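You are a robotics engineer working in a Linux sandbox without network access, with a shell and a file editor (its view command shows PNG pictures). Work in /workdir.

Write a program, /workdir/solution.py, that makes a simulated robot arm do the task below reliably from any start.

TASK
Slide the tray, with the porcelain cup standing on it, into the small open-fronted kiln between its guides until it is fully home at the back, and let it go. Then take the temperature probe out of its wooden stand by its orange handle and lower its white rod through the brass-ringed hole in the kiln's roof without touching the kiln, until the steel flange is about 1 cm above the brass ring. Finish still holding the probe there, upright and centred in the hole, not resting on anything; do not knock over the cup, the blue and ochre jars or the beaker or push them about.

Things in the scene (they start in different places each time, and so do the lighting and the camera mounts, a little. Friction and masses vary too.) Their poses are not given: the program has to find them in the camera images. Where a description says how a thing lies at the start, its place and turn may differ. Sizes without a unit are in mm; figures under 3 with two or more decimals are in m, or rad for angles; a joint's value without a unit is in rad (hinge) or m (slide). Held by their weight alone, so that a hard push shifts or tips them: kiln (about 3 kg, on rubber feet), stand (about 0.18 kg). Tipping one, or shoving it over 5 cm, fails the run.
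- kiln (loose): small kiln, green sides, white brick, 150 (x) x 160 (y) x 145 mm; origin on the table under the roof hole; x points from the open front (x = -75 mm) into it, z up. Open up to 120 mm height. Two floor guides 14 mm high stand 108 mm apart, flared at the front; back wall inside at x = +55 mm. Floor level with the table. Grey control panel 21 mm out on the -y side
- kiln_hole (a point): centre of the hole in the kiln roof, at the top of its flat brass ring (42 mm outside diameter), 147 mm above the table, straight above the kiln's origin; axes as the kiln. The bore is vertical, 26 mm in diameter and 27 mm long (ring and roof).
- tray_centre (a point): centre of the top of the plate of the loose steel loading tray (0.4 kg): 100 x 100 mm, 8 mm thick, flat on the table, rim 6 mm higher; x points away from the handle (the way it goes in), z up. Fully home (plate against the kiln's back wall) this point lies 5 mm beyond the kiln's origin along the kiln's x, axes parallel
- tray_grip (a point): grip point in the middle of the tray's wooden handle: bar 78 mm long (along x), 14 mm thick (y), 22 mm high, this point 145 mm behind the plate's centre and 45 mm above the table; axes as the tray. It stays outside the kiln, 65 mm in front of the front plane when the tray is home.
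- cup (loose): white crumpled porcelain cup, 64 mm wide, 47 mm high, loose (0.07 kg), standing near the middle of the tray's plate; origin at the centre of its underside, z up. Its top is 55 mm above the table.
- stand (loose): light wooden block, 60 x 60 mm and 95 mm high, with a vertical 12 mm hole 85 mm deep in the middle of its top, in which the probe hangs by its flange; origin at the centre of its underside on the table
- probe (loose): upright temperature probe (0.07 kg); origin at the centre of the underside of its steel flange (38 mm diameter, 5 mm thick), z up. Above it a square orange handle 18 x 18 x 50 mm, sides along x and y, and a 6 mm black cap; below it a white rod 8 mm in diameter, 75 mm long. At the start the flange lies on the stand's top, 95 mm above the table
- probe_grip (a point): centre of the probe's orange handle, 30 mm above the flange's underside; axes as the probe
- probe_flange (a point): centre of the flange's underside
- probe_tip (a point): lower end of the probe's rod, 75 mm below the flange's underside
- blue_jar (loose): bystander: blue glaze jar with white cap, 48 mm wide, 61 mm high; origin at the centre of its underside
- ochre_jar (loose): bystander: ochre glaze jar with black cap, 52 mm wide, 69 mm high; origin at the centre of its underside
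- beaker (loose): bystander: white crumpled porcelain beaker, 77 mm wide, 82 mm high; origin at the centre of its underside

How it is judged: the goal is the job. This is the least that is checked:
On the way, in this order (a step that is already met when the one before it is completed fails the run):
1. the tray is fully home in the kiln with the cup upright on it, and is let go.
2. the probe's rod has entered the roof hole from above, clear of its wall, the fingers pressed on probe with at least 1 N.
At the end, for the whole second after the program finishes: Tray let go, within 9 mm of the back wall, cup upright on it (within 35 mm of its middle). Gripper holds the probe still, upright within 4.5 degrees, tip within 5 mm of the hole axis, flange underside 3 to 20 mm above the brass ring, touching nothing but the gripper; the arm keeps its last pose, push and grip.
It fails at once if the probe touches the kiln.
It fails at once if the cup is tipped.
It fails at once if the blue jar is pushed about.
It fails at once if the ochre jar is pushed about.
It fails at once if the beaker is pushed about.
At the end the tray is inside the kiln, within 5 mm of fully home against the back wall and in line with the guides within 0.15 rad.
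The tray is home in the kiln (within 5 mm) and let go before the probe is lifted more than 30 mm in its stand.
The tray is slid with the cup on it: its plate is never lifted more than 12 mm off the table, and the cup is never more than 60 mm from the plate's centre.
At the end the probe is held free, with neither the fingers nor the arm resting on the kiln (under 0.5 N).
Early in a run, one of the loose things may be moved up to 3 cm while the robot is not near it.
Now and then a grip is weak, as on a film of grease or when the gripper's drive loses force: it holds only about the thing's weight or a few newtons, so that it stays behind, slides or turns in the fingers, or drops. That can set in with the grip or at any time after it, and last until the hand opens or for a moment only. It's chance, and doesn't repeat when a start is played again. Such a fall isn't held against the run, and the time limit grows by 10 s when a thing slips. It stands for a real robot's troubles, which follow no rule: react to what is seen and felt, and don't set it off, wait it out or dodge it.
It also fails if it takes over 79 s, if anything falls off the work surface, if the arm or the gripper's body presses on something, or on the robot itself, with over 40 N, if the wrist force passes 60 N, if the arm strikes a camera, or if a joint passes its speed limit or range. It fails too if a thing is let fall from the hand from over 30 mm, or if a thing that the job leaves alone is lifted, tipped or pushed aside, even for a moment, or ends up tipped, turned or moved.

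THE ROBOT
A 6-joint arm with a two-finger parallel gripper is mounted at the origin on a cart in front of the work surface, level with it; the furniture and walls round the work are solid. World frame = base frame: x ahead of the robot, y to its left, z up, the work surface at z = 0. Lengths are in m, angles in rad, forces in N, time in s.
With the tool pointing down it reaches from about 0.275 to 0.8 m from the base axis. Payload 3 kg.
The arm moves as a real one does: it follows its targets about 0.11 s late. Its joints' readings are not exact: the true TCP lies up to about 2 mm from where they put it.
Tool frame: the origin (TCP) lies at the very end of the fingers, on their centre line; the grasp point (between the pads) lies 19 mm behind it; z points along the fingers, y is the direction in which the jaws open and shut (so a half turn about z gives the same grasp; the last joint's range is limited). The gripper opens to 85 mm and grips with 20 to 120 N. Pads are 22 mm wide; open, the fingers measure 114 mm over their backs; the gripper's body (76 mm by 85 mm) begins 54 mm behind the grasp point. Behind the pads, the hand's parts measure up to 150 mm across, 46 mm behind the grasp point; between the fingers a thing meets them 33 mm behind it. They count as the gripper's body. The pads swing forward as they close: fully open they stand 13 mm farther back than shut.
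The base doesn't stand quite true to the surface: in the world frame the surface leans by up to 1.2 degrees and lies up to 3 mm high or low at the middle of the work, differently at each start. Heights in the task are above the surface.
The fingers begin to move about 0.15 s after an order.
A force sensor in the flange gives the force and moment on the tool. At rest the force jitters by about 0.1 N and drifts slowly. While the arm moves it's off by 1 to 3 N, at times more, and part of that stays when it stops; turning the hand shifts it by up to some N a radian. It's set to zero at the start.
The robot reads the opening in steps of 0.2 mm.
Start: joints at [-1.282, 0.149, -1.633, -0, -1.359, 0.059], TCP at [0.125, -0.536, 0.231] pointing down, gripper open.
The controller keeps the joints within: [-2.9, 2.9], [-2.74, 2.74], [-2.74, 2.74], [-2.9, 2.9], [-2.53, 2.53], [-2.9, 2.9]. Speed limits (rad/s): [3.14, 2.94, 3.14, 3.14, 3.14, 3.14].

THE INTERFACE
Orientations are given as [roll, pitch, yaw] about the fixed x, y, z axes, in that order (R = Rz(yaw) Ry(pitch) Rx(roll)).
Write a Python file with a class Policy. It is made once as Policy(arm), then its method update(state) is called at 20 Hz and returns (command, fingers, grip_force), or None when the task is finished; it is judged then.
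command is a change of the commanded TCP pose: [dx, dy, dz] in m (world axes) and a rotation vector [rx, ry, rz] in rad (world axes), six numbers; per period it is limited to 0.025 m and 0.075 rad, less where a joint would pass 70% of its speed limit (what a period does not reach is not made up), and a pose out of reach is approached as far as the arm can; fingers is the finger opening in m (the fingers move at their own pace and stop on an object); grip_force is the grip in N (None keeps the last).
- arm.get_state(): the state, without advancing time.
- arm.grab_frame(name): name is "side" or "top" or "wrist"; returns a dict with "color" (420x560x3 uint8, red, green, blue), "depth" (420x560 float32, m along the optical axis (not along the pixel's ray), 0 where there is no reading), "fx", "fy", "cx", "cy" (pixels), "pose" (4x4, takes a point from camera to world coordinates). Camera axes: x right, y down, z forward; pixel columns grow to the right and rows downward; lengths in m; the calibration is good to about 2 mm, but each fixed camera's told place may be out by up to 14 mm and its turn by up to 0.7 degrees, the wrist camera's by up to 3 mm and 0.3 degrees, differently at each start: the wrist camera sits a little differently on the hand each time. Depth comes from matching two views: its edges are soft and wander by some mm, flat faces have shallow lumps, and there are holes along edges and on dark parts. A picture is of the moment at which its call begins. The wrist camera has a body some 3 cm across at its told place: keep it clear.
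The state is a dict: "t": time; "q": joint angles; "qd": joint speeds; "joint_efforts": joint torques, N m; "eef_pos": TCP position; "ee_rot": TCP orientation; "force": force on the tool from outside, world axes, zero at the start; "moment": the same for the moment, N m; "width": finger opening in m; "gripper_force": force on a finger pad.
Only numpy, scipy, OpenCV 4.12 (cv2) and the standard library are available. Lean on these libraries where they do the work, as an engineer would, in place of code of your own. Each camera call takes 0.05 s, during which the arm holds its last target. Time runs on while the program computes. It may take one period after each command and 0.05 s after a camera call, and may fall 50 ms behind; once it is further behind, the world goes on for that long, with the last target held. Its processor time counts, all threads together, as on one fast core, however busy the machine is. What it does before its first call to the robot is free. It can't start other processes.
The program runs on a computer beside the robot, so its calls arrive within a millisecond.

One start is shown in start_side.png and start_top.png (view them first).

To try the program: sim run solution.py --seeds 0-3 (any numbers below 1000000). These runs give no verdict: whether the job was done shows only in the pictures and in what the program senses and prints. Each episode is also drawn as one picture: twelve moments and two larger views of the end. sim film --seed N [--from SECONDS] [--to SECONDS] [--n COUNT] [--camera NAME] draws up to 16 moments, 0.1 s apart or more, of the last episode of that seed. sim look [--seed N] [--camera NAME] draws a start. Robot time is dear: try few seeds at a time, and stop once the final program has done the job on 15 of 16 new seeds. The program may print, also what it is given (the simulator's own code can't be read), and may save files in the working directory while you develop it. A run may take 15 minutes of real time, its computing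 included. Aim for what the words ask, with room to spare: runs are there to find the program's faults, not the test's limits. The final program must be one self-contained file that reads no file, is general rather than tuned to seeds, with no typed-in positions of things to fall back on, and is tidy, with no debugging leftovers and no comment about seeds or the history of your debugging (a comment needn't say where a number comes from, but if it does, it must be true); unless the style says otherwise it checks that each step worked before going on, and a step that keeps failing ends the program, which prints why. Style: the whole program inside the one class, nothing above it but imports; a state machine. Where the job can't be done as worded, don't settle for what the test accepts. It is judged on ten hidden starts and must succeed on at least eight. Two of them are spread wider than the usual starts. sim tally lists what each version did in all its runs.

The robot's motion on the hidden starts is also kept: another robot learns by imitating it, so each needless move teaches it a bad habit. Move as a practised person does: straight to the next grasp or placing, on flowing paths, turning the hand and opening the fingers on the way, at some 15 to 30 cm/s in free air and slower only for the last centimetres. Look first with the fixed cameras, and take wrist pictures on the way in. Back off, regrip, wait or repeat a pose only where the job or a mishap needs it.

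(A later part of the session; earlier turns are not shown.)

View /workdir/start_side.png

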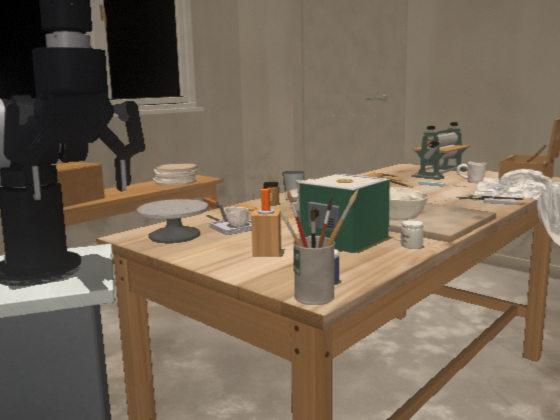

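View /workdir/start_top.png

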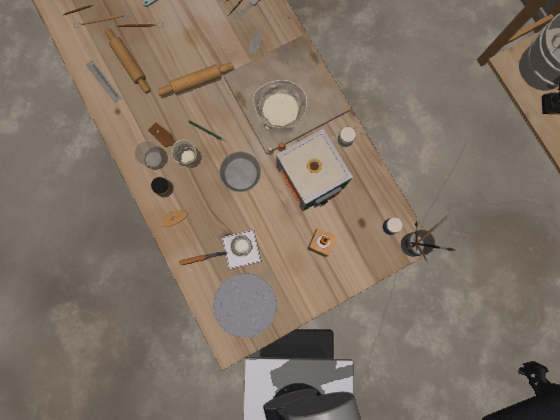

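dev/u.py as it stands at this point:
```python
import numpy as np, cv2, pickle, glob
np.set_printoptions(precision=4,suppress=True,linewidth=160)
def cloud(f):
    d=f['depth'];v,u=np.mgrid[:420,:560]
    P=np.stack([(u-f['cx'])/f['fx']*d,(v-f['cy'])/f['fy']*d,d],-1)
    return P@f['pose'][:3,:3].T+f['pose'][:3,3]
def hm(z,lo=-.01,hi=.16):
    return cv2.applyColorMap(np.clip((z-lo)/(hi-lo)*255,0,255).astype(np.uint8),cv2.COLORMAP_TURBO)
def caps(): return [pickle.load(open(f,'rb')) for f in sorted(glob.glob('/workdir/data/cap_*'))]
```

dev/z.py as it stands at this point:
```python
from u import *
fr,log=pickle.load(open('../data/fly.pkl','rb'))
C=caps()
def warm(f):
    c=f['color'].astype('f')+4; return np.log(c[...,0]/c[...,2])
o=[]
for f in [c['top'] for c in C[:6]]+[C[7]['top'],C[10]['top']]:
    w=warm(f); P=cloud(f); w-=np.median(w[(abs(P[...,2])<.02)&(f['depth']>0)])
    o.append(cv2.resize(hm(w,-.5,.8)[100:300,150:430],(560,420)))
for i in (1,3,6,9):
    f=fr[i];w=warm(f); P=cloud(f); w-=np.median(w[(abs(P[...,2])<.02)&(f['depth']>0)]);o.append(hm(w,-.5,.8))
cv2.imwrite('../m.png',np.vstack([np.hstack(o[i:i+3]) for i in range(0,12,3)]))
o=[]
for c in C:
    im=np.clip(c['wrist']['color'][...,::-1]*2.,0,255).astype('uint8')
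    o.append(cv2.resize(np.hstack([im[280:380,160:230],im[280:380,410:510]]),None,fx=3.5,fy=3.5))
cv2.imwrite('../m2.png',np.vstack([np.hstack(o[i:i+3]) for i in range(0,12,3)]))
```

```bash
cd /workdir; cat > solution.py <<'E'
import itertools
from types import SimpleNamespace

import cv2
import numpy as np
from scipy import ndimage
from scipy.interpolate import BSpline
from scipy.optimize import least_squares
from scipy.spatial.transform import Rotation


class Policy:
    """Slides the tray into the kiln, then holds the probe in the roof hole.

    A state machine. Each state is a generator method that yields one arm order per period
    and returns the name of the next state. Everything is in the table frame (the world frame
    set true to the measured surface). A hand pose is [x, y, z, yaw, pitch], with pitch 0
    pointing down; the pose of a thing on the table is [x, y, yaw].
    """

    DT = 0.05
    # Hand
    GRASP_BACK = 0.019
    PAD_TIP_OPEN = np.array([0.011, 0.0, -0.013])
    OPENING = 0.046
    # Kiln
    KILN_HALF = np.array([0.075, 0.080])
    ROOF_Z = 0.145
    RING_Z = 0.147
    HOME_X = 0.005
    # Tray
    PLATE_HALF = 0.050
    HANDLE_BACK = 0.145
    HANDLE_HALF = 0.039
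    HANDLE_Z = 0.045
    HANDLE_TOP = 0.056
    # Probe
    STAND_Z = 0.095
    PROBE_GRIP = 0.030
    ROD = 0.075
    FLANGE_GAP = 0.011
    # Motion
    CRUISE_Z = 0.29
    FREE_SPEED = 0.28
    TURN_RADIUS = 0.2
    TRAY_FORCE = 90.0
    PROBE_FORCE = 60.0

    def __init__(self, arm):
        cv2.setNumThreads(1)
        self.arm = arm
        self.plane = np.zeros(3)
        self.steer_plane = np.zeros(3)
        self.table_points = []
        self.camera_shift = np.zeros(3)
        self.top_frame = None
        self.wood = {}
        self.opening = 0.085
        self.grip = self.TRAY_FORCE
        self.next_picture = 0.0
        self.tries = {}
        self.pixels = np.mgrid[:420, :560][::-1].astype(np.float32)
        self.machine = self._run()

    def update(self, state):
        self.state = state
        return next(self.machine, None)

    def _run(self):
        self.sent_pos = np.array(self.state["eef_pos"], float)
        self.sent_rot = Rotation.from_euler("xyz", self.state["ee_rot"]).as_matrix()
        self.pose = np.r_[self.sent_pos, self.state["ee_rot"][2], 0.0]
        name = "survey"
        while name != "done":
            self._enter(name)
            name = yield from getattr(self, "_state_" + name)()

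    def _enter(self, name):
        pass

    def _retry(self, name, why, limit=4):
        """Returns the state to try again from, or ends the program if it keeps failing."""
        self.tries[why] = self.tries.get(why, 0) + 1
        if self.tries[why] > limit:
            print(f"Giving up: {why}.")
            return "done"
        print(f"{self.state['t']:.1f} s: {why}; trying again.")
        return name

    # ------------------------------------------------------------------ states

    def _state_survey(self):
        """Finds everything with the top camera and checks the wrist camera's mount."""
        self._calibrate_wrist()
        view = self._look("top")
        self.kiln = self._spot_kiln(view)
        self.tray = self._spot_tray(view)
        self.probe = self._spot_probe(view)
        if self.kiln is None or self.tray is None or self.probe is None:
            yield from self._hold(0.3)
            return self._retry("survey", "the kiln, tray and probe are not all in view")
        self.top_kiln, self.top_tray, self.top_view = self.kiln, self.tray, view
        self.kiln_seen = False
        return "reach_tray"

    def _state_reach_tray(self):
        """One sweep past the kiln and down to the handle, measuring both on the way."""
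        start, goal = self.pose.copy(), self._tray_grasp()
        via = self.kiln[:2] * (1 - 0.07 / np.linalg.norm(self.kiln[:2]))
        turn = goal[3] - start[3]
        path = self._path([
            start,
            np.r_[via - 0.12 * self._unit(goal[:2] - start[:2]), self.CRUISE_Z + 0.03, start[3] + 0.62 * turn, 0],
            np.r_[via + 0.1 * self._unit(goal[:2] - via), self.CRUISE_Z, start[3] + 0.85 * turn, 0],
            self._above(goal, 0.19), self._above(goal, 0.06), goal], tied=3)
        sightings, tray_seen = [], False
        while not path.done:
            if path.left < 0.35:
                self.opening = self.OPENING
            kiln_near = self._in_sight(np.r_[self.kiln[:2], self.RING_Z], 45) and len(sightings) < 3
            tray_near = 0.045 < path.left < 0.3 and self._in_sight(self._tray_grasp()[:3], 50)
            view = self._glance(0.3, level=True) if kiln_near or tray_near else None
            if view and kiln_near:
                kiln = self._measure_kiln(view, self.kiln)
                if kiln is not None:
                    sightings.append(kiln)
                    self.kiln = np.median(sightings, axis=0)
            elif view:
                tray = self._measure_tray(view, self.tray)
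                if tray is not None:
                    self.tray, tray_seen = tray, True
            yield self._advance(path, self._tray_grasp(), self._easing(path.left, 0.02, 0.07))
        self.top_shift = self._handle(self.tray) - self._handle(self.top_tray)
        return "grip_tray"

    def _state_grip_tray(self):
        yield from self._settle(0.002)
        self.idle_force = self._force()
        self.opening, self.grip = 0.0, self.TRAY_FORCE
        yield self._order(self.pose)
        view = self._look("top")
        kiln = self._spot_kiln(view)
        self._note("kiln top", self.top_kiln, kiln, self.kiln, self.top_shift)
        yield self._order(self.pose)
        self._map_obstacles()
        yield self._order(self.pose)
        self.route = self._plan_slide()
        yield from self._await_grip(0.014)
        return "slide_tray"

    def _state_slide_tray(self):
        z = self.pose[2]
        points = [np.r_[self._handle(p), z, p[2] - self.route[0][2] + self.pose[3], 0] for p in self.route]
        points[0] = self.pose.copy()
        path = self._path(points)
        while not path.done:
            view = self._glance(0.4)
            if view:
                self._note("tray in hand", self._tray_in_hand(view))
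            speed = min(0.16, self._easing(path.left, 0.14, 0.08), self._easing(path.left, 0.018, 0.015))
            yield self._advance(path, speed=speed)
            if path.left < 0.022 and (self._force() - self.idle_force)[:2] @ self._heading(self.kiln[2]) < -12:
                break
        self._note("home", self._local(self._hand()[:2, 3], self.kiln))
        self.pose[:3] = self._hand()[:3, 3]
        self.opening = self.OPENING
        yield from self._hold(0.4)
        return "reach_probe"

    def _state_reach_probe(self):
        start, goal = self.pose.copy(), self._probe_grasp()
        path = self._path([start, self._above(start, 0.08), self._above(start, 0.2),
                           self._above(goal, 0.14), self._above(goal, 0.06), goal], tied=3)
        while not path.done:
            view = self._glance(0.3) if path.left > 0.03 else None
            if view:
                probe = self._measure_probe(view, self.probe)
                self._note("probe", probe)
                if probe is not None:
                    self.probe = probe
                    goal = self._probe_grasp(goal[3])
            yield self._advance(path, goal, self._easing(path.left, 0.03, 0.07))
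        yield from self._settle(0.001)
        self.opening, self.grip = 0.0, self.PROBE_FORCE
        yield from self._await_grip(0.018)
        return "carry_probe"

    def _state_carry_probe(self):
        start = self.pose.copy()
        z = self.RING_Z + self.FLANGE_GAP + self.PROBE_GRIP - self.GRASP_BACK
        goal = np.r_[self.kiln[:2], z, start[3:]]
        path = self._path([start, self._above(start, 0.04), self._above(start, 0.125), self._above(start, 0.19),
                           self._above(goal, 0.13), self._above(goal, 0.08), goal], tied=3)
        while not path.done:
            view = self._glance(0.3)
            if view and path.left < 0.2:
                ring = self._measure_ring(view, self.kiln[:2])
                self._note("ring", ring, path.left)
                if ring is not None and path.left > 0.06:
                    goal[:2] = ring[:2]
            speed = min(self._easing(path.left, 0.08, 0.07), 0.12 if path.gone < 0.08 else 1)
            yield self._advance(path, goal, speed)
        yield from self._hold(0.5)
        self._look("wrist")
        return "done"

    def _note(self, *args):
        pass

    # ------------------------------------------------------------------ grasps and plans

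    def _handle(self, tray):
        return tray[:2] - self.HANDLE_BACK * self._heading(tray[2])

    def _tray_grasp(self):
        """The wrist camera goes on the side away from the kiln."""
        xy = self._handle(self.tray)
        yaw = self._nearest(self.tray[2] + np.pi, np.arctan2(xy[1], xy[0]))
        return np.r_[xy, self.HANDLE_Z - self.GRASP_BACK + 0.004, yaw, 0]

    def _probe_grasp(self, yaw=None):
        if yaw is None:
            yaw = np.arctan2(self.probe[1], self.probe[0]) + 1.7
        yaw = self._nearest(self.probe[2], yaw, np.pi / 2)
        return np.r_[self.probe[:2], self.STAND_Z + self.PROBE_GRIP - self.GRASP_BACK, yaw, 0]

    def _map_obstacles(self):
        """Distance from the things that stand on the table, bar the kiln and the tray."""
        points = self.top_view.points
        raised = cv2.erode((points[..., 2] > 0.014).astype(np.uint8), np.ones((2, 2))) > 0
        xy = points[raised][:, :2]
        in_tray, in_kiln = self._local(xy, self.top_tray), self._local(xy, self.top_kiln)
        own = ((self._box_distance(in_tray, self.PLATE_HALF) < 0.012)
               | (self._box_distance(in_tray + [0.115, 0], [0.07, 0.007]) < 0.018)
               | (self._box_distance(in_kiln, self.KILN_HALF) < 0.03))
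        cells = np.round((xy[~own] + self.top_shift + 1) / 0.005).astype(int).clip(0, 399)
        free = np.ones((400, 400), np.uint8)
        free[cells[:, 0], cells[:, 1]] = 0
        self.clearance = cv2.distanceTransform(free, cv2.DIST_L2, 5) * 0.005

    def _plan_slide(self):
        """Tray poses from here to just past home: the shortest of a family of curves that stays clear."""
        start = np.r_[self._local(self.tray[:2], self.kiln), self._nearest(self.tray[2] - self.kiln[2], 0)]
        entry = -self.KILN_HALF[0] - self.PLATE_HALF - 0.012
        u = np.linspace(0, 1, 14)[:, None]
        bezier = np.hstack([(1 - u) ** 3, 3 * u * (1 - u) ** 2, 3 * u ** 2 * (1 - u), u ** 3])
        routes = []
        for dx, dy, run_in, (begin, end) in itertools.product(
                (0, -0.05, -0.1, 0.05), (0, -0.05, 0.05), (0.025, 0.06, 0.1), ((0, 0.9), (0, 0.6), (0.3, 0.9))):
            lead = start[:2] + ([entry - run_in, 0] - start[:2]) * 0.4 + [dx, dy]
            xy = bezier @ np.array([start[:2], lead, [entry - run_in, 0], [entry, 0]])
            w = np.clip((u - begin) / (end - begin), 0, 1)
            routes.append(np.hstack([xy, start[2] * (1 - w * w * (3 - 2 * w))]))
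        routes = np.array(routes)
        side = np.linspace(-1, 1, 4) * self.PLATE_HALF
        outline = np.array([(x, y) for x in side for y in side if max(abs(x), abs(y)) == side[-1]]
                           + [(-0.09, 0), (-0.185, 0), (-0.145, 0.045), (-0.145, -0.045)])
        swept = outline @ [1, 1j] * np.exp(1j * routes[..., 2:]) + routes[..., :1] + 1j * routes[..., 1:2]
        to_kiln = self._box_distance(np.stack([swept.real, swept.imag], -1), self.KILN_HALF)
        on_table = swept * np.exp(1j * self.kiln[2]) + complex(*self.kiln[:2])
        to_rest = ndimage.map_coordinates(
            self.clearance, (np.array([on_table.real, on_table.imag]) + 1) / 0.005, order=1, mode="nearest")
        crowding = np.maximum(0.025 - to_rest.min(2), 0) ** 2 + 4 * np.maximum(0.011 - to_kiln.min(2), 0) ** 2
        steps = np.diff(swept, axis=1)
        cost = abs(steps).mean(2).sum(1) + 0.5 * abs(np.diff(steps, axis=1)).mean(2).sum(1) + 150 * crowding.sum(1)
        best = np.argmin(cost)
        self._note("plan", best, start, to_rest[best].min(1), to_kiln[best].min(1))
        run_in = [(x, 0, 0) for x in np.linspace(entry, self.HOME_X + 0.010, 6)[1:]]
        return [np.r_[self._placed(p[:2], self.kiln), p[2] + self.kiln[2]] for p in np.vstack([routes[best], run_in])]

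    # ------------------------------------------------------------------ motion

    def _path(self, points, tied=0):
        """A smooth path shaped by control poses; the last `tied` of them follow the goal."""
        points = np.array(points, float)
        n = len(points)
        knots = np.r_[0, 0, np.linspace(0, 1, n - 1), 1, 1]
        curve = BSpline(knots, np.c_[points, np.arange(n) >= n - tied], 2)
        u = np.linspace(0, 1, 400)
        steps = np.diff(curve(u)[:, :5], axis=0) * [1, 1, 1, self.TURN_RADIUS, self.TURN_RADIUS]
        lengths = np.maximum(np.hypot(np.linalg.norm(steps[:, :3], axis=1),
                                      0.7 * np.linalg.norm(steps[:, 3:], axis=1)),
                             np.linalg.norm(steps[:, 3:], axis=1) * 1.1) + 1e-9
        arc = np.r_[0, np.cumsum(lengths)]
        bend = np.linalg.norm(np.gradient(steps[:, :3] / lengths[:, None], axis=0), axis=1) / lengths
        limit = np.r_[np.clip(np.sqrt(1.0 / (bend + 1e-6)), 0.04, self.FREE_SPEED), 0]
        limit = np.sqrt(np.minimum.accumulate((limit ** 2 + 2 * 0.5 * arc)[::-1])[::-1] - 2 * 0.5 * arc + 1e-9)
        return SimpleNamespace(curve=curve, u=u, arc=arc, limit=limit, end=points[-1], gone=0.0, left=arc[-1],
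                               speed=0.0, shift=np.zeros((2, 5)), time=None, done=False)

    def _advance(self, path, goal=None, speed=1.0, offset=0.0):
        """The next order along a path, bending it smoothly towards the latest goal."""
        now = self.arm.get_state()["t"]
        dt = self.DT if path.time is None else np.clip(now - path.time, self.DT, 1.5 * self.DT)
        path.time = now
        wanted = min(speed, max(np.interp(path.gone + path.speed * dt / 2, path.arc, path.limit), 0.012))
        path.speed = np.clip(wanted, path.speed - 1.0 * dt, path.speed + 0.6 * dt)
        path.gone = min(path.gone + path.speed * dt, path.arc[-1])
        path.left = path.arc[-1] - path.gone
        shift = np.zeros(5) if goal is None else goal - path.end
        path.shift[0] += 0.45 * (shift - path.shift[0])
        path.shift[1] += 0.45 * (path.shift[0] - path.shift[1])
        path.done = path.left == 0 and abs(shift - path.shift[1])[:3].max() < 3e-4
        point = path.curve(np.interp(path.gone, path.arc, path.u))
        return self._order(point[:5] + point[5] * path.shift[1] + offset)

    @staticmethod
    def _easing(left, stretch, speed):
        """Speed limit that brakes to `speed` for the last `stretch` of a path."""
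        return np.sqrt(speed ** 2 + 2 * 0.35 * max(left - stretch, 0))

    def _order(self, pose):
        """The order that takes the commanded TCP to a hand pose."""
        self.pose = np.array(pose, float)
        lean = self.plane - self.steer_plane
        self.steer_plane += np.clip(lean, -0.001, 0.001)
        target = self._table_frame(self.steer_plane) @ self._matrix(self.pose)
        move = target[:3, 3] - self.sent_pos
        turn = Rotation.from_matrix(target[:3, :3] @ self.sent_rot.T).as_rotvec()
        move *= 0.024 / max(np.linalg.norm(move), 0.024)
        turn *= 0.073 / max(np.linalg.norm(turn), 0.073)
        self.sent_pos = self.sent_pos + move
        self.sent_rot = Rotation.from_rotvec(turn).as_matrix() @ self.sent_rot
        return np.r_[move, turn], self.opening, self.grip

    def _hold(self, seconds):
        for _ in range(round(seconds / self.DT)):
            yield self._order(self.pose)

    def _settle(self, tolerance):
        """Waits for the arm to catch up with its target."""
        for _ in range(12):
            if np.linalg.norm(self.state["eef_pos"] - self.sent_pos) < tolerance:
                return
            yield self._order(self.pose)

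    def _await_grip(self, thickness):
        """Waits for the closing fingers to stop; tells whether they hold something this thick."""
        widths = []
        while len(widths) < 30:
            widths.append(self.state["width"])
            if len(widths) > 2 and widths[-1] < self.opening + self.OPENING - 0.008 and widths[-3] - widths[-1] < 5e-4:
                break
            yield self._order(self.pose)
        return abs(widths[-1] - thickness) < 0.004

    def _force(self):
        return np.array(self.state["force"], float)

    def _hand(self, state=None):
        """Measured tool frame."""
        state = state or self.state
        world = np.eye(4)
        world[:3, :3], world[:3, 3] = Rotation.from_euler("xyz", state["ee_rot"]).as_matrix(), state["eef_pos"]
        return np.linalg.inv(self._table_frame(self.plane)) @ world

    # ------------------------------------------------------------------ pictures

    def _calibrate_wrist(self):
        """Corrects the wrist camera's told place from where it sees the open pads' inner corners."""
        view = self._look("wrist")
        grey = cv2.GaussianBlur(view.colour.mean(2, dtype=np.float32), (0, 0), 0.7)
        width = self.state["width"]
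        told = np.array([self._apply(view.hand, self.PAD_TIP_OPEN + [0, s * width / 2, 0]) for s in (-1, 1)])
        corners = self._project(view, told)
        rays = []
        for (u, v), inward in zip(np.round(corners).astype(int), np.sign(corners[::-1, 0] - corners[:, 0])):
            rows, cols = np.arange(v - 16, v + 17), u + int(inward) * np.arange(-18, 19)
            patch = grey[np.ix_(rows, cols)]
            row = self._peak(-np.gradient(patch, axis=0).clip(None, 0).sum(1))
            col = self._peak(np.gradient(patch[int(row) + 3:int(row) + 9].mean(0)))
            rays.append(np.linalg.solve(view.K, [cols[0] + inward * col, rows[0] + row, 1]))
        seen = np.array(rays) * width / np.linalg.norm(rays[0] - rays[1])
        shift = view.hand[:3, :3].T @ (told.mean(0) - self._apply(view.pose, seen.mean(0)))
        self._note("camera shift", shift)
        if abs(shift).max() < 0.006:
            self.camera_shift += shift
            
        self.mount = np.linalg.inv(view.hand) @ view.pose
        self.wrist_K = view.K

    def _in_sight(self, point, margin):
        """Whether the wrist camera has a point in view, clear of the fingers."""
        view = SimpleNamespace(pose=self._hand() @ self.mount, K=self.wrist_K)
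        u, v = self._project(view, point)
        return margin < u < 560 - margin and margin < v < 330 - margin

    def _glance(self, interval, level=False):
        """A wrist picture, if one is due."""
        if self.state["t"] < self.next_picture:
            return None
        self.next_picture = self.state["t"] + interval - 0.01
        return self._look("wrist", level)

    def _look(self, camera, level=False):
        """A picture with its 3-D points and a shadow-proof 'warmth': log(red / blue), 0 for the table's wood."""
        state = self.arm.get_state()
        frame = self.arm.grab_frame(camera)
        K = np.array([[frame["fx"], 0, frame["cx"]], [0, frame["fy"], frame["cy"]], [0, 0, 1]])
        depth = np.where(frame["depth"] > 0, frame["depth"], np.float32(np.nan))
        local = cv2.merge([(self.pixels[0] - np.float32(K[0, 2])) * depth / np.float32(K[0, 0]),
                           (self.pixels[1] - np.float32(K[1, 2])) * depth / np.float32(K[1, 1]), depth])
        pose = np.array(frame["pose"], float)
        if camera == "top":
            if self.top_frame is None:
                plane = self._fit_plane(self._apply(pose, local[::3, ::3].reshape(-1, 3)), 0.04)[0]
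                self.top_frame = self._table_frame(plane)
                self.plane = np.r_[plane[:2], 0]
            table = self.top_frame
        else:
            pose[:3, 3] += Rotation.from_euler("xyz", state["ee_rot"]).apply(self.camera_shift)
            if level:
                self.table_points.append(self._apply(pose, local[::10, ::10].reshape(-1, 3)))
                self.plane = self._fit_plane(np.vstack(self.table_points), 0.02)[0]
            table = self._table_frame(self.plane)
        pose = np.linalg.inv(table) @ pose
        points = cv2.transform(local, pose[:3])
        red, green, blue = cv2.split(cv2.log(frame["color"].astype(np.float32) + 4))
        warmth = red - blue
        on_table = abs(points[::6, ::6, 2]) < 0.005
        if on_table.sum() > 1500 or (camera == "top" and on_table.any()):
            self.wood[camera] = np.median(warmth[::6, ::6][on_table])
        return SimpleNamespace(colour=frame["color"], warmth=warmth - np.float32(self.wood.get(camera, 0.25)),
                               redness=red - green, points=points, pose=pose, K=K, hand=self._hand(state))

    @staticmethod
    def _fit_plane(points, band):
        """The table as z = a (x - 0.5) + b y + c."""
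        reach = np.hypot(points[:, 0], points[:, 1])
        points = points[(abs(points[:, 2]) < band) & (reach > 0.28) & (reach < 0.95)]
        basis = np.c_[points[:, 0] - 0.5, points[:, 1], np.ones(len(points))]
        plane = np.array([0, 0, np.median(points[:, 2])])
        for share in (0.4, 0.25, 0.15, 0.12):
            near = abs(basis @ plane - points[:, 2]) < share * band
            plane = np.linalg.lstsq(basis[near], points[near, 2], rcond=None)[0]
        return plane, near

    def _overhead(self, view, image, centre, z, cell, half):
        """An image resampled on the level plane at height z: columns along x and rows along y of a pose."""
        c, s = np.cos(centre[2]) * cell, np.sin(centre[2]) * cell
        corner = self._placed(np.array([-half, -half]) * cell, centre)
        grid = np.array([[c, -s, corner[0]], [s, c, corner[1]], [0, 0, z], [0, 0, 1]])
        return cv2.warpPerspective(image, view.K @ np.linalg.inv(view.pose)[:3] @ grid, (2 * half + 1,) * 2,
                                   flags=cv2.INTER_LINEAR | cv2.WARP_INVERSE_MAP)

    def _spot_kiln(self, view):
        """The kiln in a top picture: a flat roof with a ring; the red floor shows at its front."""
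        roof = abs(view.points[..., 2] - self.ROOF_Z) < 0.015
        count, labels, stats, _ = cv2.connectedComponentsWithStats(roof.astype(np.uint8))
        for label in 1 + np.argsort(-stats[1:, cv2.CC_STAT_AREA])[:4]:
            centre, size, angle = cv2.minAreaRect(view.points[labels == label][:, :2].copy())
            if not 0.13 < min(size) <= max(size) < 0.21:
                continue
            guesses = [np.r_[centre, np.radians(angle) + k * np.pi / 2] for k in range(4)]
            floor = np.array([(x, y) for x in np.arange(-0.075, -0.055, 0.003) for y in np.arange(-0.04, 0.041, 0.01)])
            seen = [self._sample(view, view.redness, self._lifted(self._placed(floor, g), 0)).mean() for g in guesses]
            return self._measure_kiln(view, guesses[np.argmax(seen)])
        return None

    def _measure_ring(self, view, guess):
        """Centre of the top of the brass ring, looked for within 5 cm of a guess."""
        near = view.points[::3, ::3].reshape(-1, 3)
        near = near[(abs(near[:, :2] - guess).max(1) < 0.06) & (abs(near[:, 2] - self.ROOF_Z) < 0.012)]
        if len(near) < 30:
            return None
        z = np.median(near[:, 2]) + self.RING_Z - self.ROOF_Z
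        cell, half = 0.00075, 100
        warmth = self._overhead(view, view.warmth, np.r_[guess, 0], z, cell, half)
        brass = np.clip((warmth + 0.1) / 0.4, 0, 1)
        radius = np.hypot(*np.mgrid[-36:37, -36:37]) * cell
        template = np.interp(radius, [0.015, 0.016, 0.0205, 0.0215, 0.025, 0.026], [0, 1, 1, -1, -1, 0])
        score = cv2.matchTemplate(brass, (template / template.clip(0).sum()).astype(np.float32), cv2.TM_CCORR)
        row, col = np.unravel_index(score.argmax(), score.shape)
        if score[row, col] < 0.35:
            return None
        return np.r_[guess + (np.array([self._peak(score[row]), self._peak(score[:, col])]) + 36 - half) * cell, z]

    def _measure_kiln(self, view, guess):
        """The kiln's place from its ring and its turn from its outline against the table."""
        ring = self._measure_ring(view, guess[:2])
        if ring is None:
            return None
        kiln = np.r_[ring[:2], guess[2]]
        eye = self._local(view.pose[:2, 3], kiln)
        rim, normals, heights = [], [], []
        for normal in np.array([(1, 0), (-1, 0), (0, 1), (0, -1)]):
            face_shows = eye @ normal > self.KILN_HALF @ abs(normal)
            if face_shows and normal[0] < 0:
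                continue
            for along in np.linspace(-0.9, 0.9, 19):
                rim.append((normal + along * normal[::-1]) * self.KILN_HALF)
                normals.append(normal)
                heights.append(ring[2] - (self.RING_Z if face_shows else self.RING_Z - self.ROOF_Z))
        rim, normals, heights = np.array(rim), np.array(normals), np.array(heights)
        for reach in (0.012, 0.006):
            offsets = np.linspace(-reach, reach, 33)
            scan = self._placed(rim[:, None] + offsets[:, None] * normals[:, None], kiln)
            profile = self._sample(view, view.warmth, self._lifted(scan, heights[:, None]))
            rise = np.nan_to_num(ndimage.gaussian_filter1d(profile.clip(None, 0.05), 1.5, axis=1, order=1))
            clear = rise.max(1) > 0.012
            if clear.sum() < 18:
                return None
            edge, axis = scan[np.arange(len(scan)), rise.argmax(1)][clear], normals[clear]

            def misfit(p):
                gaps = (self._local(edge, p[:3]) * axis).sum(1) - abs(axis) @ self.KILN_HALF - p[3]
                return np.r_[gaps, p[:2] - ring[:2], p[3]]

            fit = least_squares(misfit, np.r_[kiln, 0], loss="cauchy", f_scale=0.001, x_scale=[1, 1, 10, 1], max_nfev=8)
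            kiln[2] = fit.x[2]
        self._note("kiln", kiln, fit.x[:2] - ring[:2], fit.x[3], ring[2], clear.sum(), (abs(fit.fun) < 0.0015).sum())
        return kiln if (abs(fit.fun) < 0.0015).sum() >= 20 else None

    def _spot_tray(self, view):
        """The tray in a top picture: a grey square with a red-brown bar at the right distance."""
        cell, half = 0.004, 125
        grey = np.clip(-view.warmth / 0.2, 0, 1) * ~(view.points[..., 2] > 0.07)
        brown = np.clip((view.warmth - 0.1) / 0.4, 0, 1)
        back = round(self.HANDLE_BACK / cell)
        best, tray = 0.3, None
        for yaw in np.arange(-np.pi, np.pi, np.radians(4)):
            centre = np.r_[view.pose[:2, 3], yaw]
            plate = self._overhead(view, grey, centre, 0.012, cell, half)
            bar = self._overhead(view, brown, centre, 0.05, cell, half)
            square = 1.5 * cv2.blur(plate, (25, 25)) - 0.8 * cv2.blur(plate, (33, 33))
            ridge = cv2.blur(bar, (19, 3)) - 0.8 * cv2.blur(bar, (27, 11))
            _, score, _, (col, row) = cv2.minMaxLoc(square[:, back:].clip(0) * ridge[:, :-back])
            if score > best:
                best, tray = score, np.r_[self._placed((np.array([col + back, row]) - half) * cell, centre), yaw]
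        self._note("tray score", best)
        return tray

    def _measure_tray(self, view, guess):
        """The tray from the top of its handle in a wrist picture."""
        mask = (view.warmth > 0.15) & (abs(view.points[..., 2] - self.HANDLE_TOP) < 0.009)
        xy = view.points[mask][:, :2]
        xy = xy[self._box_distance(self._local(xy, guess) + [self.HANDLE_BACK, 0], [self.HANDLE_HALF, 0]) < 0.06]
        if len(xy) < 150:
            return None
        line = cv2.fitLine(xy, cv2.DIST_HUBER, 0.005, 1e-5, 1e-3).ravel()
        bar = np.r_[line[2:], self._nearest(np.arctan2(line[1], line[0]), guess[2], np.pi)]
        local = self._local(xy, bar)
        low, high = np.percentile(local[abs(local[:, 1]) < 0.012], [1, 99], axis=0)
        self._note("handle", high - low, self._placed((low + high) / 2, bar), bar[2])
        if abs(high[0] - low[0] - 2 * self.HANDLE_HALF) > 0.008:
            return None
        return np.r_[self._placed((low + high) / 2 + [self.HANDLE_BACK, 0], bar), bar[2]]

    def _tray_in_hand(self, view):
        return None

    def _spot_probe(self, view):
        """The probe in a top picture: an orange spot on a wooden block."""
        centre, cell, half = np.r_[view.pose[:2, 3], 0], 0.003, 170
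        orange = ((view.warmth > 0.6) & (view.redness > 0.45)).astype(np.float32)
        block = ((abs(view.points[..., 2] - 0.115) < 0.045) & (view.warmth > 0)).astype(np.float32)
        score = (cv2.GaussianBlur(self._overhead(view, orange, centre, 0.13, cell, half), (0, 0), 3)
                 * cv2.blur(self._overhead(view, block, centre, self.STAND_Z, cell, half), (21, 21)))
        _, best, _, spot = cv2.minMaxLoc(score)
        self._note("probe score", best)
        return np.r_[self._placed((np.array(spot) - half) * cell, centre), 0] if best > 0.08 else None

    def _measure_probe(self, view, guess):
        """The standing probe from the silhouette of its handle in a wrist picture."""
        orange = (view.warmth > 0.5) & (view.redness > 0.4)
        near = (abs(view.points[..., :2] - guess[:2]).max(2) < 0.07) & (view.points[..., 2] > self.STAND_Z)
        count, labels = cv2.connectedComponents(orange.astype(np.uint8))
        votes = np.bincount(labels[orange & near], minlength=count)
        if votes.max() < 150:
            return None
        blob = labels == votes.argmax()
        pixels = cv2.convexHull(cv2.findNonZero(blob.astype(np.uint8))).reshape(-1, 2)
        angles = np.linspace(0, 2 * np.pi, 36, endpoint=False)
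        directions = np.array([np.cos(angles), np.sin(angles)])
        extent = (pixels @ directions).max(0)
        square = np.array([(-1, -1), (-1, 1), (1, 1), (1, -1)] * 2) * 0.0085
        heights = self.STAND_Z + np.repeat([0.005, 0.055], 4)

        def misfit(p):
            return (self._project(view, self._lifted(self._placed(square, p), heights)) @ directions).max(0) - extent

        xy = np.nanmedian(view.points[blob][:, :2], axis=0)
        xy += 0.006 * self._unit(xy - view.pose[:2, 3])
        fit = min((least_squares(misfit, np.r_[xy, yaw], loss="soft_l1", x_scale=[1, 1, 100], max_nfev=10)
                   for yaw in (0, np.pi / 6, np.pi / 3)), key=lambda f: f.cost)
        self._note("probe fit", fit.x, abs(fit.fun).mean())
        return fit.x if abs(fit.fun).mean() < 1.5 else None

    # ------------------------------------------------------------------ geometry

    def _project(self, view, points):
        image = self._apply(np.linalg.inv(view.pose), points) @ view.K.T
        return image[..., :2] / image[..., 2:]

    def _sample(self, view, image, points):
        """Image values at 3-D points; NaN outside the picture."""
        pixels = np.moveaxis(self._project(view, points), -1, 0)[::-1]
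        return ndimage.map_coordinates(image, pixels, order=1, cval=np.nan)

    @staticmethod
    def _peak(values):
        """Index of the maximum, to a fraction of a step."""
        i = int(np.clip(np.argmax(values), 1, len(values) - 2))
        a, b, c = values[i - 1:i + 2]
        return i + np.clip(0.5 * (a - c) / min(a - 2 * b + c, -1e-9), -1, 1)

    @staticmethod
    def _table_frame(plane):
        """Takes table coordinates to world coordinates."""
        frame = np.eye(4)
        frame[:3, :3] = Rotation.from_rotvec([plane[1], -plane[0], 0]).as_matrix()
        frame[2, 3] = plane[2] - 0.5 * plane[0]
        return frame

    @staticmethod
    def _matrix(pose):
        frame = np.eye(4)
        frame[:3, :3], frame[:3, 3] = Rotation.from_euler("xyz", [np.pi, pose[4], pose[3]]).as_matrix(), pose[:3]
        return frame

    @staticmethod
    def _apply(frame, points):
        return points @ frame[:3, :3].T + frame[:3, 3]

    @staticmethod
    def _placed(xy, pose):
        c, s = np.cos(pose[2]), np.sin(pose[2])
        return xy @ np.array([[c, s], [-s, c]]) + pose[:2]

    @staticmethod
    def _local(xy, pose):
        c, s = np.cos(pose[2]), np.sin(pose[2])
        return (xy - pose[:2]) @ np.array([[c, -s], [s, c]])

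    @staticmethod
    def _lifted(xy, z):
        return np.concatenate([xy, np.broadcast_to(z, xy.shape[:-1])[..., None]], axis=-1)

    @staticmethod
    def _above(pose, height):
        return pose + [0, 0, height, 0, 0]

    @staticmethod
    def _box_distance(xy, half):
        """Signed distance from a rectangle centred on the origin."""
        beyond = abs(xy) - half
        return np.linalg.norm(beyond.clip(0), axis=-1) + beyond.max(-1).clip(None, 0)

    @staticmethod
    def _heading(yaw):
        return np.array([np.cos(yaw), np.sin(yaw)])

    @staticmethod
    def _unit(vector):
        return vector / max(np.linalg.norm(vector), 1e-9)

    @staticmethod
    def _nearest(angle, to, period=2 * np.pi):
        return angle + period * np.round((to - angle) / period)
E
cat > dev/off.py <<'E'
from u import *
import sys,time; sys.path.insert(0,'/workdir')
from solution import Policy
class Arm:
    def __init__(s): s.f=None
    def get_state(s): return s.st
    def grab_frame(s,n): return s.f[n]
class P(Policy):
    def _note(s,*a): print('   ',*a)
def mk(c):
    a=Arm();a.f=c;a.st=c['st'];p=P(a);p.state=a.st;return p
if __name__=='__main__':
  for c in caps():
    p=mk(c);t=time.process_time();p._calibrate_wrist();v=p._look('top');t1=time.process_time()
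    k=p._spot_kiln(v);t2=time.process_time();tr=p._spot_tray(v);t3=time.process_time();pr=p._spot_probe(v)
    print(k,tr,pr,np.diff([t,t1,t2,t3,time.process_time()]))
    p.top_kiln=p.kiln=k;p.top_tray=p.tray=tr;p.top_view=v;p.top_shift=np.zeros(2)
    t=time.process_time();p._map_obstacles();t1=time.process_time();p._plan_slide();print(t1-t,time.process_time()-t1)
  fr,log=pickle.load(open('../data/fly.pkl','rb'))
  p=mk(caps()[0]);p._calibrate_wrist();v=p._look('top');k=p._spot_kiln(v);tr=p._spot_tray(v);pr=p._spot_probe(v)
  for i in (1,2,3,4,5,6,8,9,10):
    p.arm.f={'wrist':fr[i]};p.arm.st=fr[i]['st'];t=time.process_time();v=p._look('wrist',i<7);t1=time.process_time()
    print(i,p.plane,p._measure_kiln(v,k),time.process_time()-t1,p._measure_tray(v,tr),p._measure_probe(v,pr),t1-t,time.process_time()-t1)
E
cd dev; OMP_NUM_THREADS=1 python3 off.py
```

```text
    camera shift [nan nan nan]
    kiln [ 0.6462 -0.0249  5.0798] [ 0.0009 -0.0003] 0.0013742962932095017 0.14452876150608063 47 47
    tray score 0.7907196879386902
    probe score 0.2105644792318344
[ 0.6462 -0.0249  5.0798] [ 0.5089  0.1854 -1.4661] [ 0.4364 -0.1205  0.    ] [0.0314 0.0164 0.2041 0.0047]
    plan 0 [-0.2455 -0.0526 -0.2627] [0.0559 0.0636 0.0715 0.0677 0.0602 0.0527 0.0473 0.0406 0.0357 0.031  0.0283 0.0253 0.0238 0.0239] [0.1093 0.1015 0.0935 0.0856 0.0776 0.0696 0.0618 0.0541 0.0466 0.0393 0.0321 0.025  0.0182 0.012 ]
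0.007806776999999987 0.008688214000000083
    camera shift [0.0041 0.0022 0.0026]
    kiln [ 0.6336 -0.1282  5.368 ] [ 0.0004 -0.0004] 0.0013747349117294613 0.14512501657009125 45 48
    tray score 0.7377796173095703
    probe score 0.2644791007041931
[ 0.6336 -0.1282  5.368 ] [ 0.5592  0.0763 -1.5359] [ 0.4183 -0.153   0.    ] [0.0255 0.0165 0.2201 0.0031]
    plan 0 [-0.2075  0.0657 -0.6208] [0.0313 0.0353 0.0427 0.053  0.0653 0.0768 0.0684 0.0611 0.058  0.0582 0.0517 0.0505 0.0528 0.0568] [0.0627 0.0585 0.0544 0.0503 0.0466 0.0432 0.0401 0.0372 0.0344 0.0314 0.0278 0.0233 0.0178 0.012 ]
0.005625145999999859 0.005174109000000149
    camera shift [0.003  0.     0.0031]
    kiln [ 0.6175 -0.0862  5.2602] [ 0.0008 -0.0004] 0.002221610607617656 0.14792339503765106 44 46
    tray score 0.7599517107009888
    probe score 0.16657082736492157
[ 0.6175 -0.0862  5.2602] [ 0.5494  0.0645 -1.6057] [ 0.4203 -0.0995  0.    ] [0.0181 0.0115 0.1417 0.0032]
    plan 0 [-0.1641  0.0203 -0.5827] [0.0461 0.0493 0.0557 0.0647 0.0755 0.0854 0.0776 0.066  0.0556 0.0473 0.0414 0.0385 0.0405 0.044 ] [0.0199 0.0198 0.0201 0.0206 0.0214 0.0224 0.0235 0.0246 0.0252 0.0252 0.0242 0.0216 0.0174 0.012 ]
0.006028217000000113 0.0051045389999999635
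    camera shift [ 0.0029  0.     -0.001 ]
    kiln [ 0.6259 -0.1527  5.0963] [ 0.0009 -0.0006] 0.0018103283266568877 0.14514337480068207 44 45
    tray score 0.7307310700416565
    probe score 0.18204770982265472
[ 0.6259 -0.1527  5.0963] [ 0.5146  0.0748 -1.6057] [ 0.394  -0.1473  0.    ] [0.0182 0.0104 0.1457 0.0039]
    plan 0 [-0.2526 -0.018  -0.4188] [0.0641 0.0573 0.0539 0.0525 0.0524 0.0535 0.0577 0.062  0.066  0.07   0.0737 0.0745 0.0755 0.077 ] [0.1116 0.1031 0.0946 0.0861 0.0776 0.0694 0.0615 0.0539 0.0465 0.0393 0.0322 0.0252 0.0183 0.012 ]
0.005845534999999957 0.005702725999999991
    camera shift [nan nan nan]
    kiln [ 0.6728 -0.0649  5.1131] [ 0.0017 -0.0009] 0.0011036082814443887 0.14710764586925507 45 43
    tray score 0.7853162288665771
    probe score 0.2427487075328827
[ 0.6728 -0.0649  5.1131] [ 0.4422  0.0728 -2.0944] [ 0.4671 -0.0716  0.    ] [0.0188 0.0108 0.1316 0.0032]
    plan 9 [-0.2167 -0.1587 -0.9243] [0.0146 0.0214 0.0305 0.0419 0.054  0.0619 0.0622 0.0586 0.0616 0.051  0.0411 0.034  0.0301 0.0312] [0.1107 0.1031 0.0916 0.0744 0.0567 0.044  0.0396 0.0363 0.0336 0.0309 0.0278 0.0236 0.0179 0.012 ]
0.0064869169999999254 0.0050081500000001
    camera shift [ 0.0014 -0.0007  0.    ]
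    kiln [ 0.6737 -0.1657  5.168 ] [0.0009 0.0003] 0.0014625583979798761 0.1458265632390976 24 26
    tray score 0.7162400484085083
    probe score 0.16439229249954224
[ 0.6737 -0.1657  5.168 ] [ 0.546   0.0807 -1.9548] [ 0.4471 -0.1513  0.    ] [0.0188 0.0107 0.1297 0.0033]
    plan 12 [-0.2775 -0.0062 -0.8396] [0.001  0.0107 0.0175 0.0258 0.0345 0.0435 0.0523 0.0609 0.0685 0.0741 0.0769 0.0782 0.0748 0.0766] [0.1318 0.1241 0.1158 0.1072 0.0987 0.0904 0.0824 0.0747 0.0669 0.0586 0.0493 0.0384 0.0256 0.012 ]
0.006725285999999997 0.005150957000000123
    camera shift [ 0.0031 -0.0009  0.0041]
    kiln [ 0.6415 -0.1539  5.2046] [ 0.0008 -0.0005] 0.001732986504334075 0.14675451815128326 42 44
    tray score 0.7579966187477112
    probe score 0.06601148843765259
[ 0.6415 -0.1539  5.2046] [ 0.4899  0.214  -1.4661] None [0.019  0.0098 0.1376 0.0032]
    plan 3 [-0.3958  0.0402 -0.3875] [0.0504 0.0533 0.0577 0.0605 0.0605 0.0636 0.0616 0.0516 0.0491 0.0493 0.0522 0.0614 0.0755 0.0888] [0.2556 0.2369 0.2173 0.1973 0.177  0.1568 0.1366 0.1169 0.0975 0.0788 0.0607 0.0433 0.0269 0.012 ]
0.006266843999999994 0.00521373199999986
    camera shift [0.0038 0.0011 0.0028]
    kiln [ 0.6439 -0.0388  5.315 ] [ 0.0012 -0.0005] 0.001568609910222171 0.14622686803340912 46 47
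    tray score 0.7400813698768616
    probe score 0.1797616183757782
[ 0.6439 -0.0388  5.315 ] [ 0.4661  0.2506 -1.117 ] [ 0.429  -0.1526  0.    ] [0.0218 0.011  0.1443 0.0033]
    plan 3 [-0.3392  0.0176 -0.1488] [0.0427 0.0464 0.0433 0.0455 0.0455 0.0461 0.0442 0.0407 0.0373 0.0414 0.0399 0.0385 0.041  0.047 ] [0.2074 0.1939 0.1798 0.1651 0.1501 0.1347 0.1191 0.1034 0.0877 0.072  0.0565 0.0412 0.0263 0.012 ]
0.00593725799999989 0.005370774000000189
    camera shift [0.0033 0.001  0.0025]
    kiln [ 0.6946 -0.0377  5.1552] [ 0.001  -0.0006] 0.0015455524251408762 0.145783469080925 45 42
    tray score 0.7536827921867371
    probe score 0.15874268114566803
[ 0.6946 -0.0377  5.1552] [ 0.5722  0.0874 -1.6755] [ 0.4682 -0.1146  0.    ] [0.0248 0.0149 0.1382 0.0035]
    plan 10 [-0.1655 -0.057  -0.5475] [0.0239 0.0298 0.0395 0.0416 0.0421 0.0412 0.0383 0.0311 0.0244 0.0178 0.0119 0.0065 0.002  0.    ] [0.0217 0.0218 0.0227 0.0245 0.0271 0.0299 0.0324 0.0334 0.0319 0.0292 0.0259 0.022  0.0174 0.012 ]
0.006379689000000077 0.0063855949999998
    camera shift [ 0.0033 -0.0011  0.0025]
    kiln [ 0.7214 -0.0567  5.3073] [ 0.0012 -0.0005] 0.0019757251375929633 0.14595548808574677 42 41
    tray score 0.7884619832038879
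    probe score 0.09413156658411026
[ 0.7214 -0.0567  5.3073] [ 0.4818  0.1992 -1.1868] [ 0.4793 -0.0347  0.    ] [0.0238 0.0122 0.1518 0.0042]
    plan 3 [-0.3461 -0.055  -0.211 ] [0.0142 0.0206 0.0282 0.0399 0.0544 0.056  0.0566 0.0538 0.0468 0.0417 0.0396 0.0352 0.037  0.0329] [0.2118 0.1977 0.183  0.1678 0.1523 0.1365 0.1205 0.1045 0.0885 0.0726 0.0569 0.0415 0.0263 0.012 ]
0.006950090000000131 0.005473373000000059
    camera shift [nan nan nan]
    kiln [ 0.6647 -0.0528  5.0906] [ 0.0007 -0.0004] 0.0018687915979527531 0.14595548808574677 47 43
    tray score 0.6779240369796753
    probe score 0.21036142110824585
[ 0.6647 -0.0528  5.0906] [ 0.4628  0.2132 -1.8151] [ 0.4725 -0.1309  0.    ] [0.0186 0.0116 0.1414 0.0036]
    plan 90 [-0.3218 -0.0894 -0.6226] [0.0272 0.0372 0.0477 0.0664 0.0718 0.0621 0.0512 0.0413 0.0317 0.0242 0.0201 0.0176 0.0119 0.0097] [0.177  0.152  0.1297 0.1099 0.0927 0.0779 0.0654 0.0548 0.046  0.0383 0.0315 0.0249 0.0182 0.012 ]
0.007405911999999848 0.010986460999999892
    camera shift [0.005  0.002  0.0003]
    kiln [ 0.6521 -0.1139  5.122 ] [ 0.0009 -0.0006] 0.0022201387980701945 0.14478115737438202 44 45
    tray score 0.7291916012763977
    probe score 0.15077704191207886
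[ 0.6521 -0.1139  5.122 ] [ 0.47    0.0484 -1.5359] [ 0.4245 -0.102   0.    ] [0.0201 0.0134 0.1306 0.0031]
    plan 0 [-0.2214 -0.1024 -0.3747] [0.0276 0.0371 0.0453 0.0523 0.0584 0.0655 0.0723 0.0788 0.0812 0.078  0.0748 0.0714 0.0676 0.0665] [0.0815 0.0761 0.0707 0.0653 0.0601 0.055  0.05   0.045  0.04   0.035  0.0297 0.024  0.0179 0.012 ]
0.0060133640000001876 0.005250253999999899
    camera shift [nan nan nan]
    kiln [ 0.6462 -0.0249  5.0798] [ 0.0009 -0.0003] 0.0013742962932095017 0.14452876150608063 47 47
    tray score 0.7907196879386902
    probe score 0.2105644792318344
    kiln [ 0.6398 -0.0428  5.0885] [-0.      0.0005] 0.001223312077591552 0.14663495123386383 46 46
    probe fit [ 0.4308 -0.1254  1.0935] 3.6074828833321977
1 [-0.0052  0.0176  0.0066] [ 0.6398 -0.0428  5.0885] 0.007610281000000274 None None 0.004218995000000003 0.028981579000000313
    kiln [ 0.64   -0.0429  5.0875] [0.0003 0.0001] 0.0018556873230911107 0.1465045064687729 48 49
    probe fit [ 0.4314 -0.1252  1.0198] 3.39017625056796
2 [-0.0057  0.017   0.0064] [ 0.64   -0.0429  5.0875] 0.007879786999999805 None None 0.004406957000000045 0.030612850999999885
    kiln [ 0.6405 -0.0429  5.087 ] [ 0.0004 -0.0009] 0.0015877656271528996 0.14604558050632477 24 23
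    handle [0.0225 0.0131] [0.4856 0.2979] -1.1428866386413574
    probe fit [ 0.4391 -0.103   0.8265] 14.379648595667605
3 [-0.0066  0.0149  0.006 ] [ 0.6405 -0.0429  5.087 ] 0.007933636999999827 None None 0.004851933999999947 0.03194585399999994
    handle [0.0734 0.0123] [0.4853 0.3246] -1.4659501314163208
4 [-0.0075  0.0125  0.0058] None 0.0013135929999998908 [ 0.5005  0.1804 -1.466 ] None 0.005038155999999905 0.014863153999999934
    handle [0.0738 0.0119] [0.4862 0.3259] -1.4549965858459473
5 [-0.0078  0.0114  0.0057] None 0.0013158120000000828 [ 0.503   0.1819 -1.455 ] None 0.005275655000000157 0.014916557999999913
    handle [0.075  0.0123] [0.4869 0.3265] -1.463330864906311
6 [-0.0077  0.0104  0.0057] None 0.0013958390000001764 [ 0.5024  0.1823 -1.4633] None 0.00539738699999992 0.015993202000000206
    probe fit [ 0.4312 -0.1276  1.1298] 2.472084177637443
8 [-0.0077  0.0104  0.0057] None 0.0017330799999997204 None None 0.004264935000000136 0.026340956999999943
    probe fit [ 0.4314 -0.1262  1.1771] 4.145574404892651
9 [-0.0077  0.0104  0.0057] None 0.0013906180000002877 None None 0.003710496000000063 0.02396433000000009
    kiln [ 0.6431 -0.0449  5.0892] [ 0.0004 -0.0011] 0.000874886940073382 0.14759667217731476 49 49
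    probe fit [ 0.4369 -0.1284 -0.1538] 4.872097125129635
10 [-0.0077  0.0104  0.0057] [ 0.6431 -0.0449  5.0892] 0.007412677000000034 None None 0.0038889890000000094 0.028006561999999846
/workdir/solution.py:371: RuntimeWarning: Mean of empty slice.
  col = self._peak(np.gradient(patch[int(row) + 3:int(row) + 9].mean(0)))
numpy/_core/_methods.py:136: RuntimeWarning: invalid value encountered in divide
  ret = um.true_divide(
```

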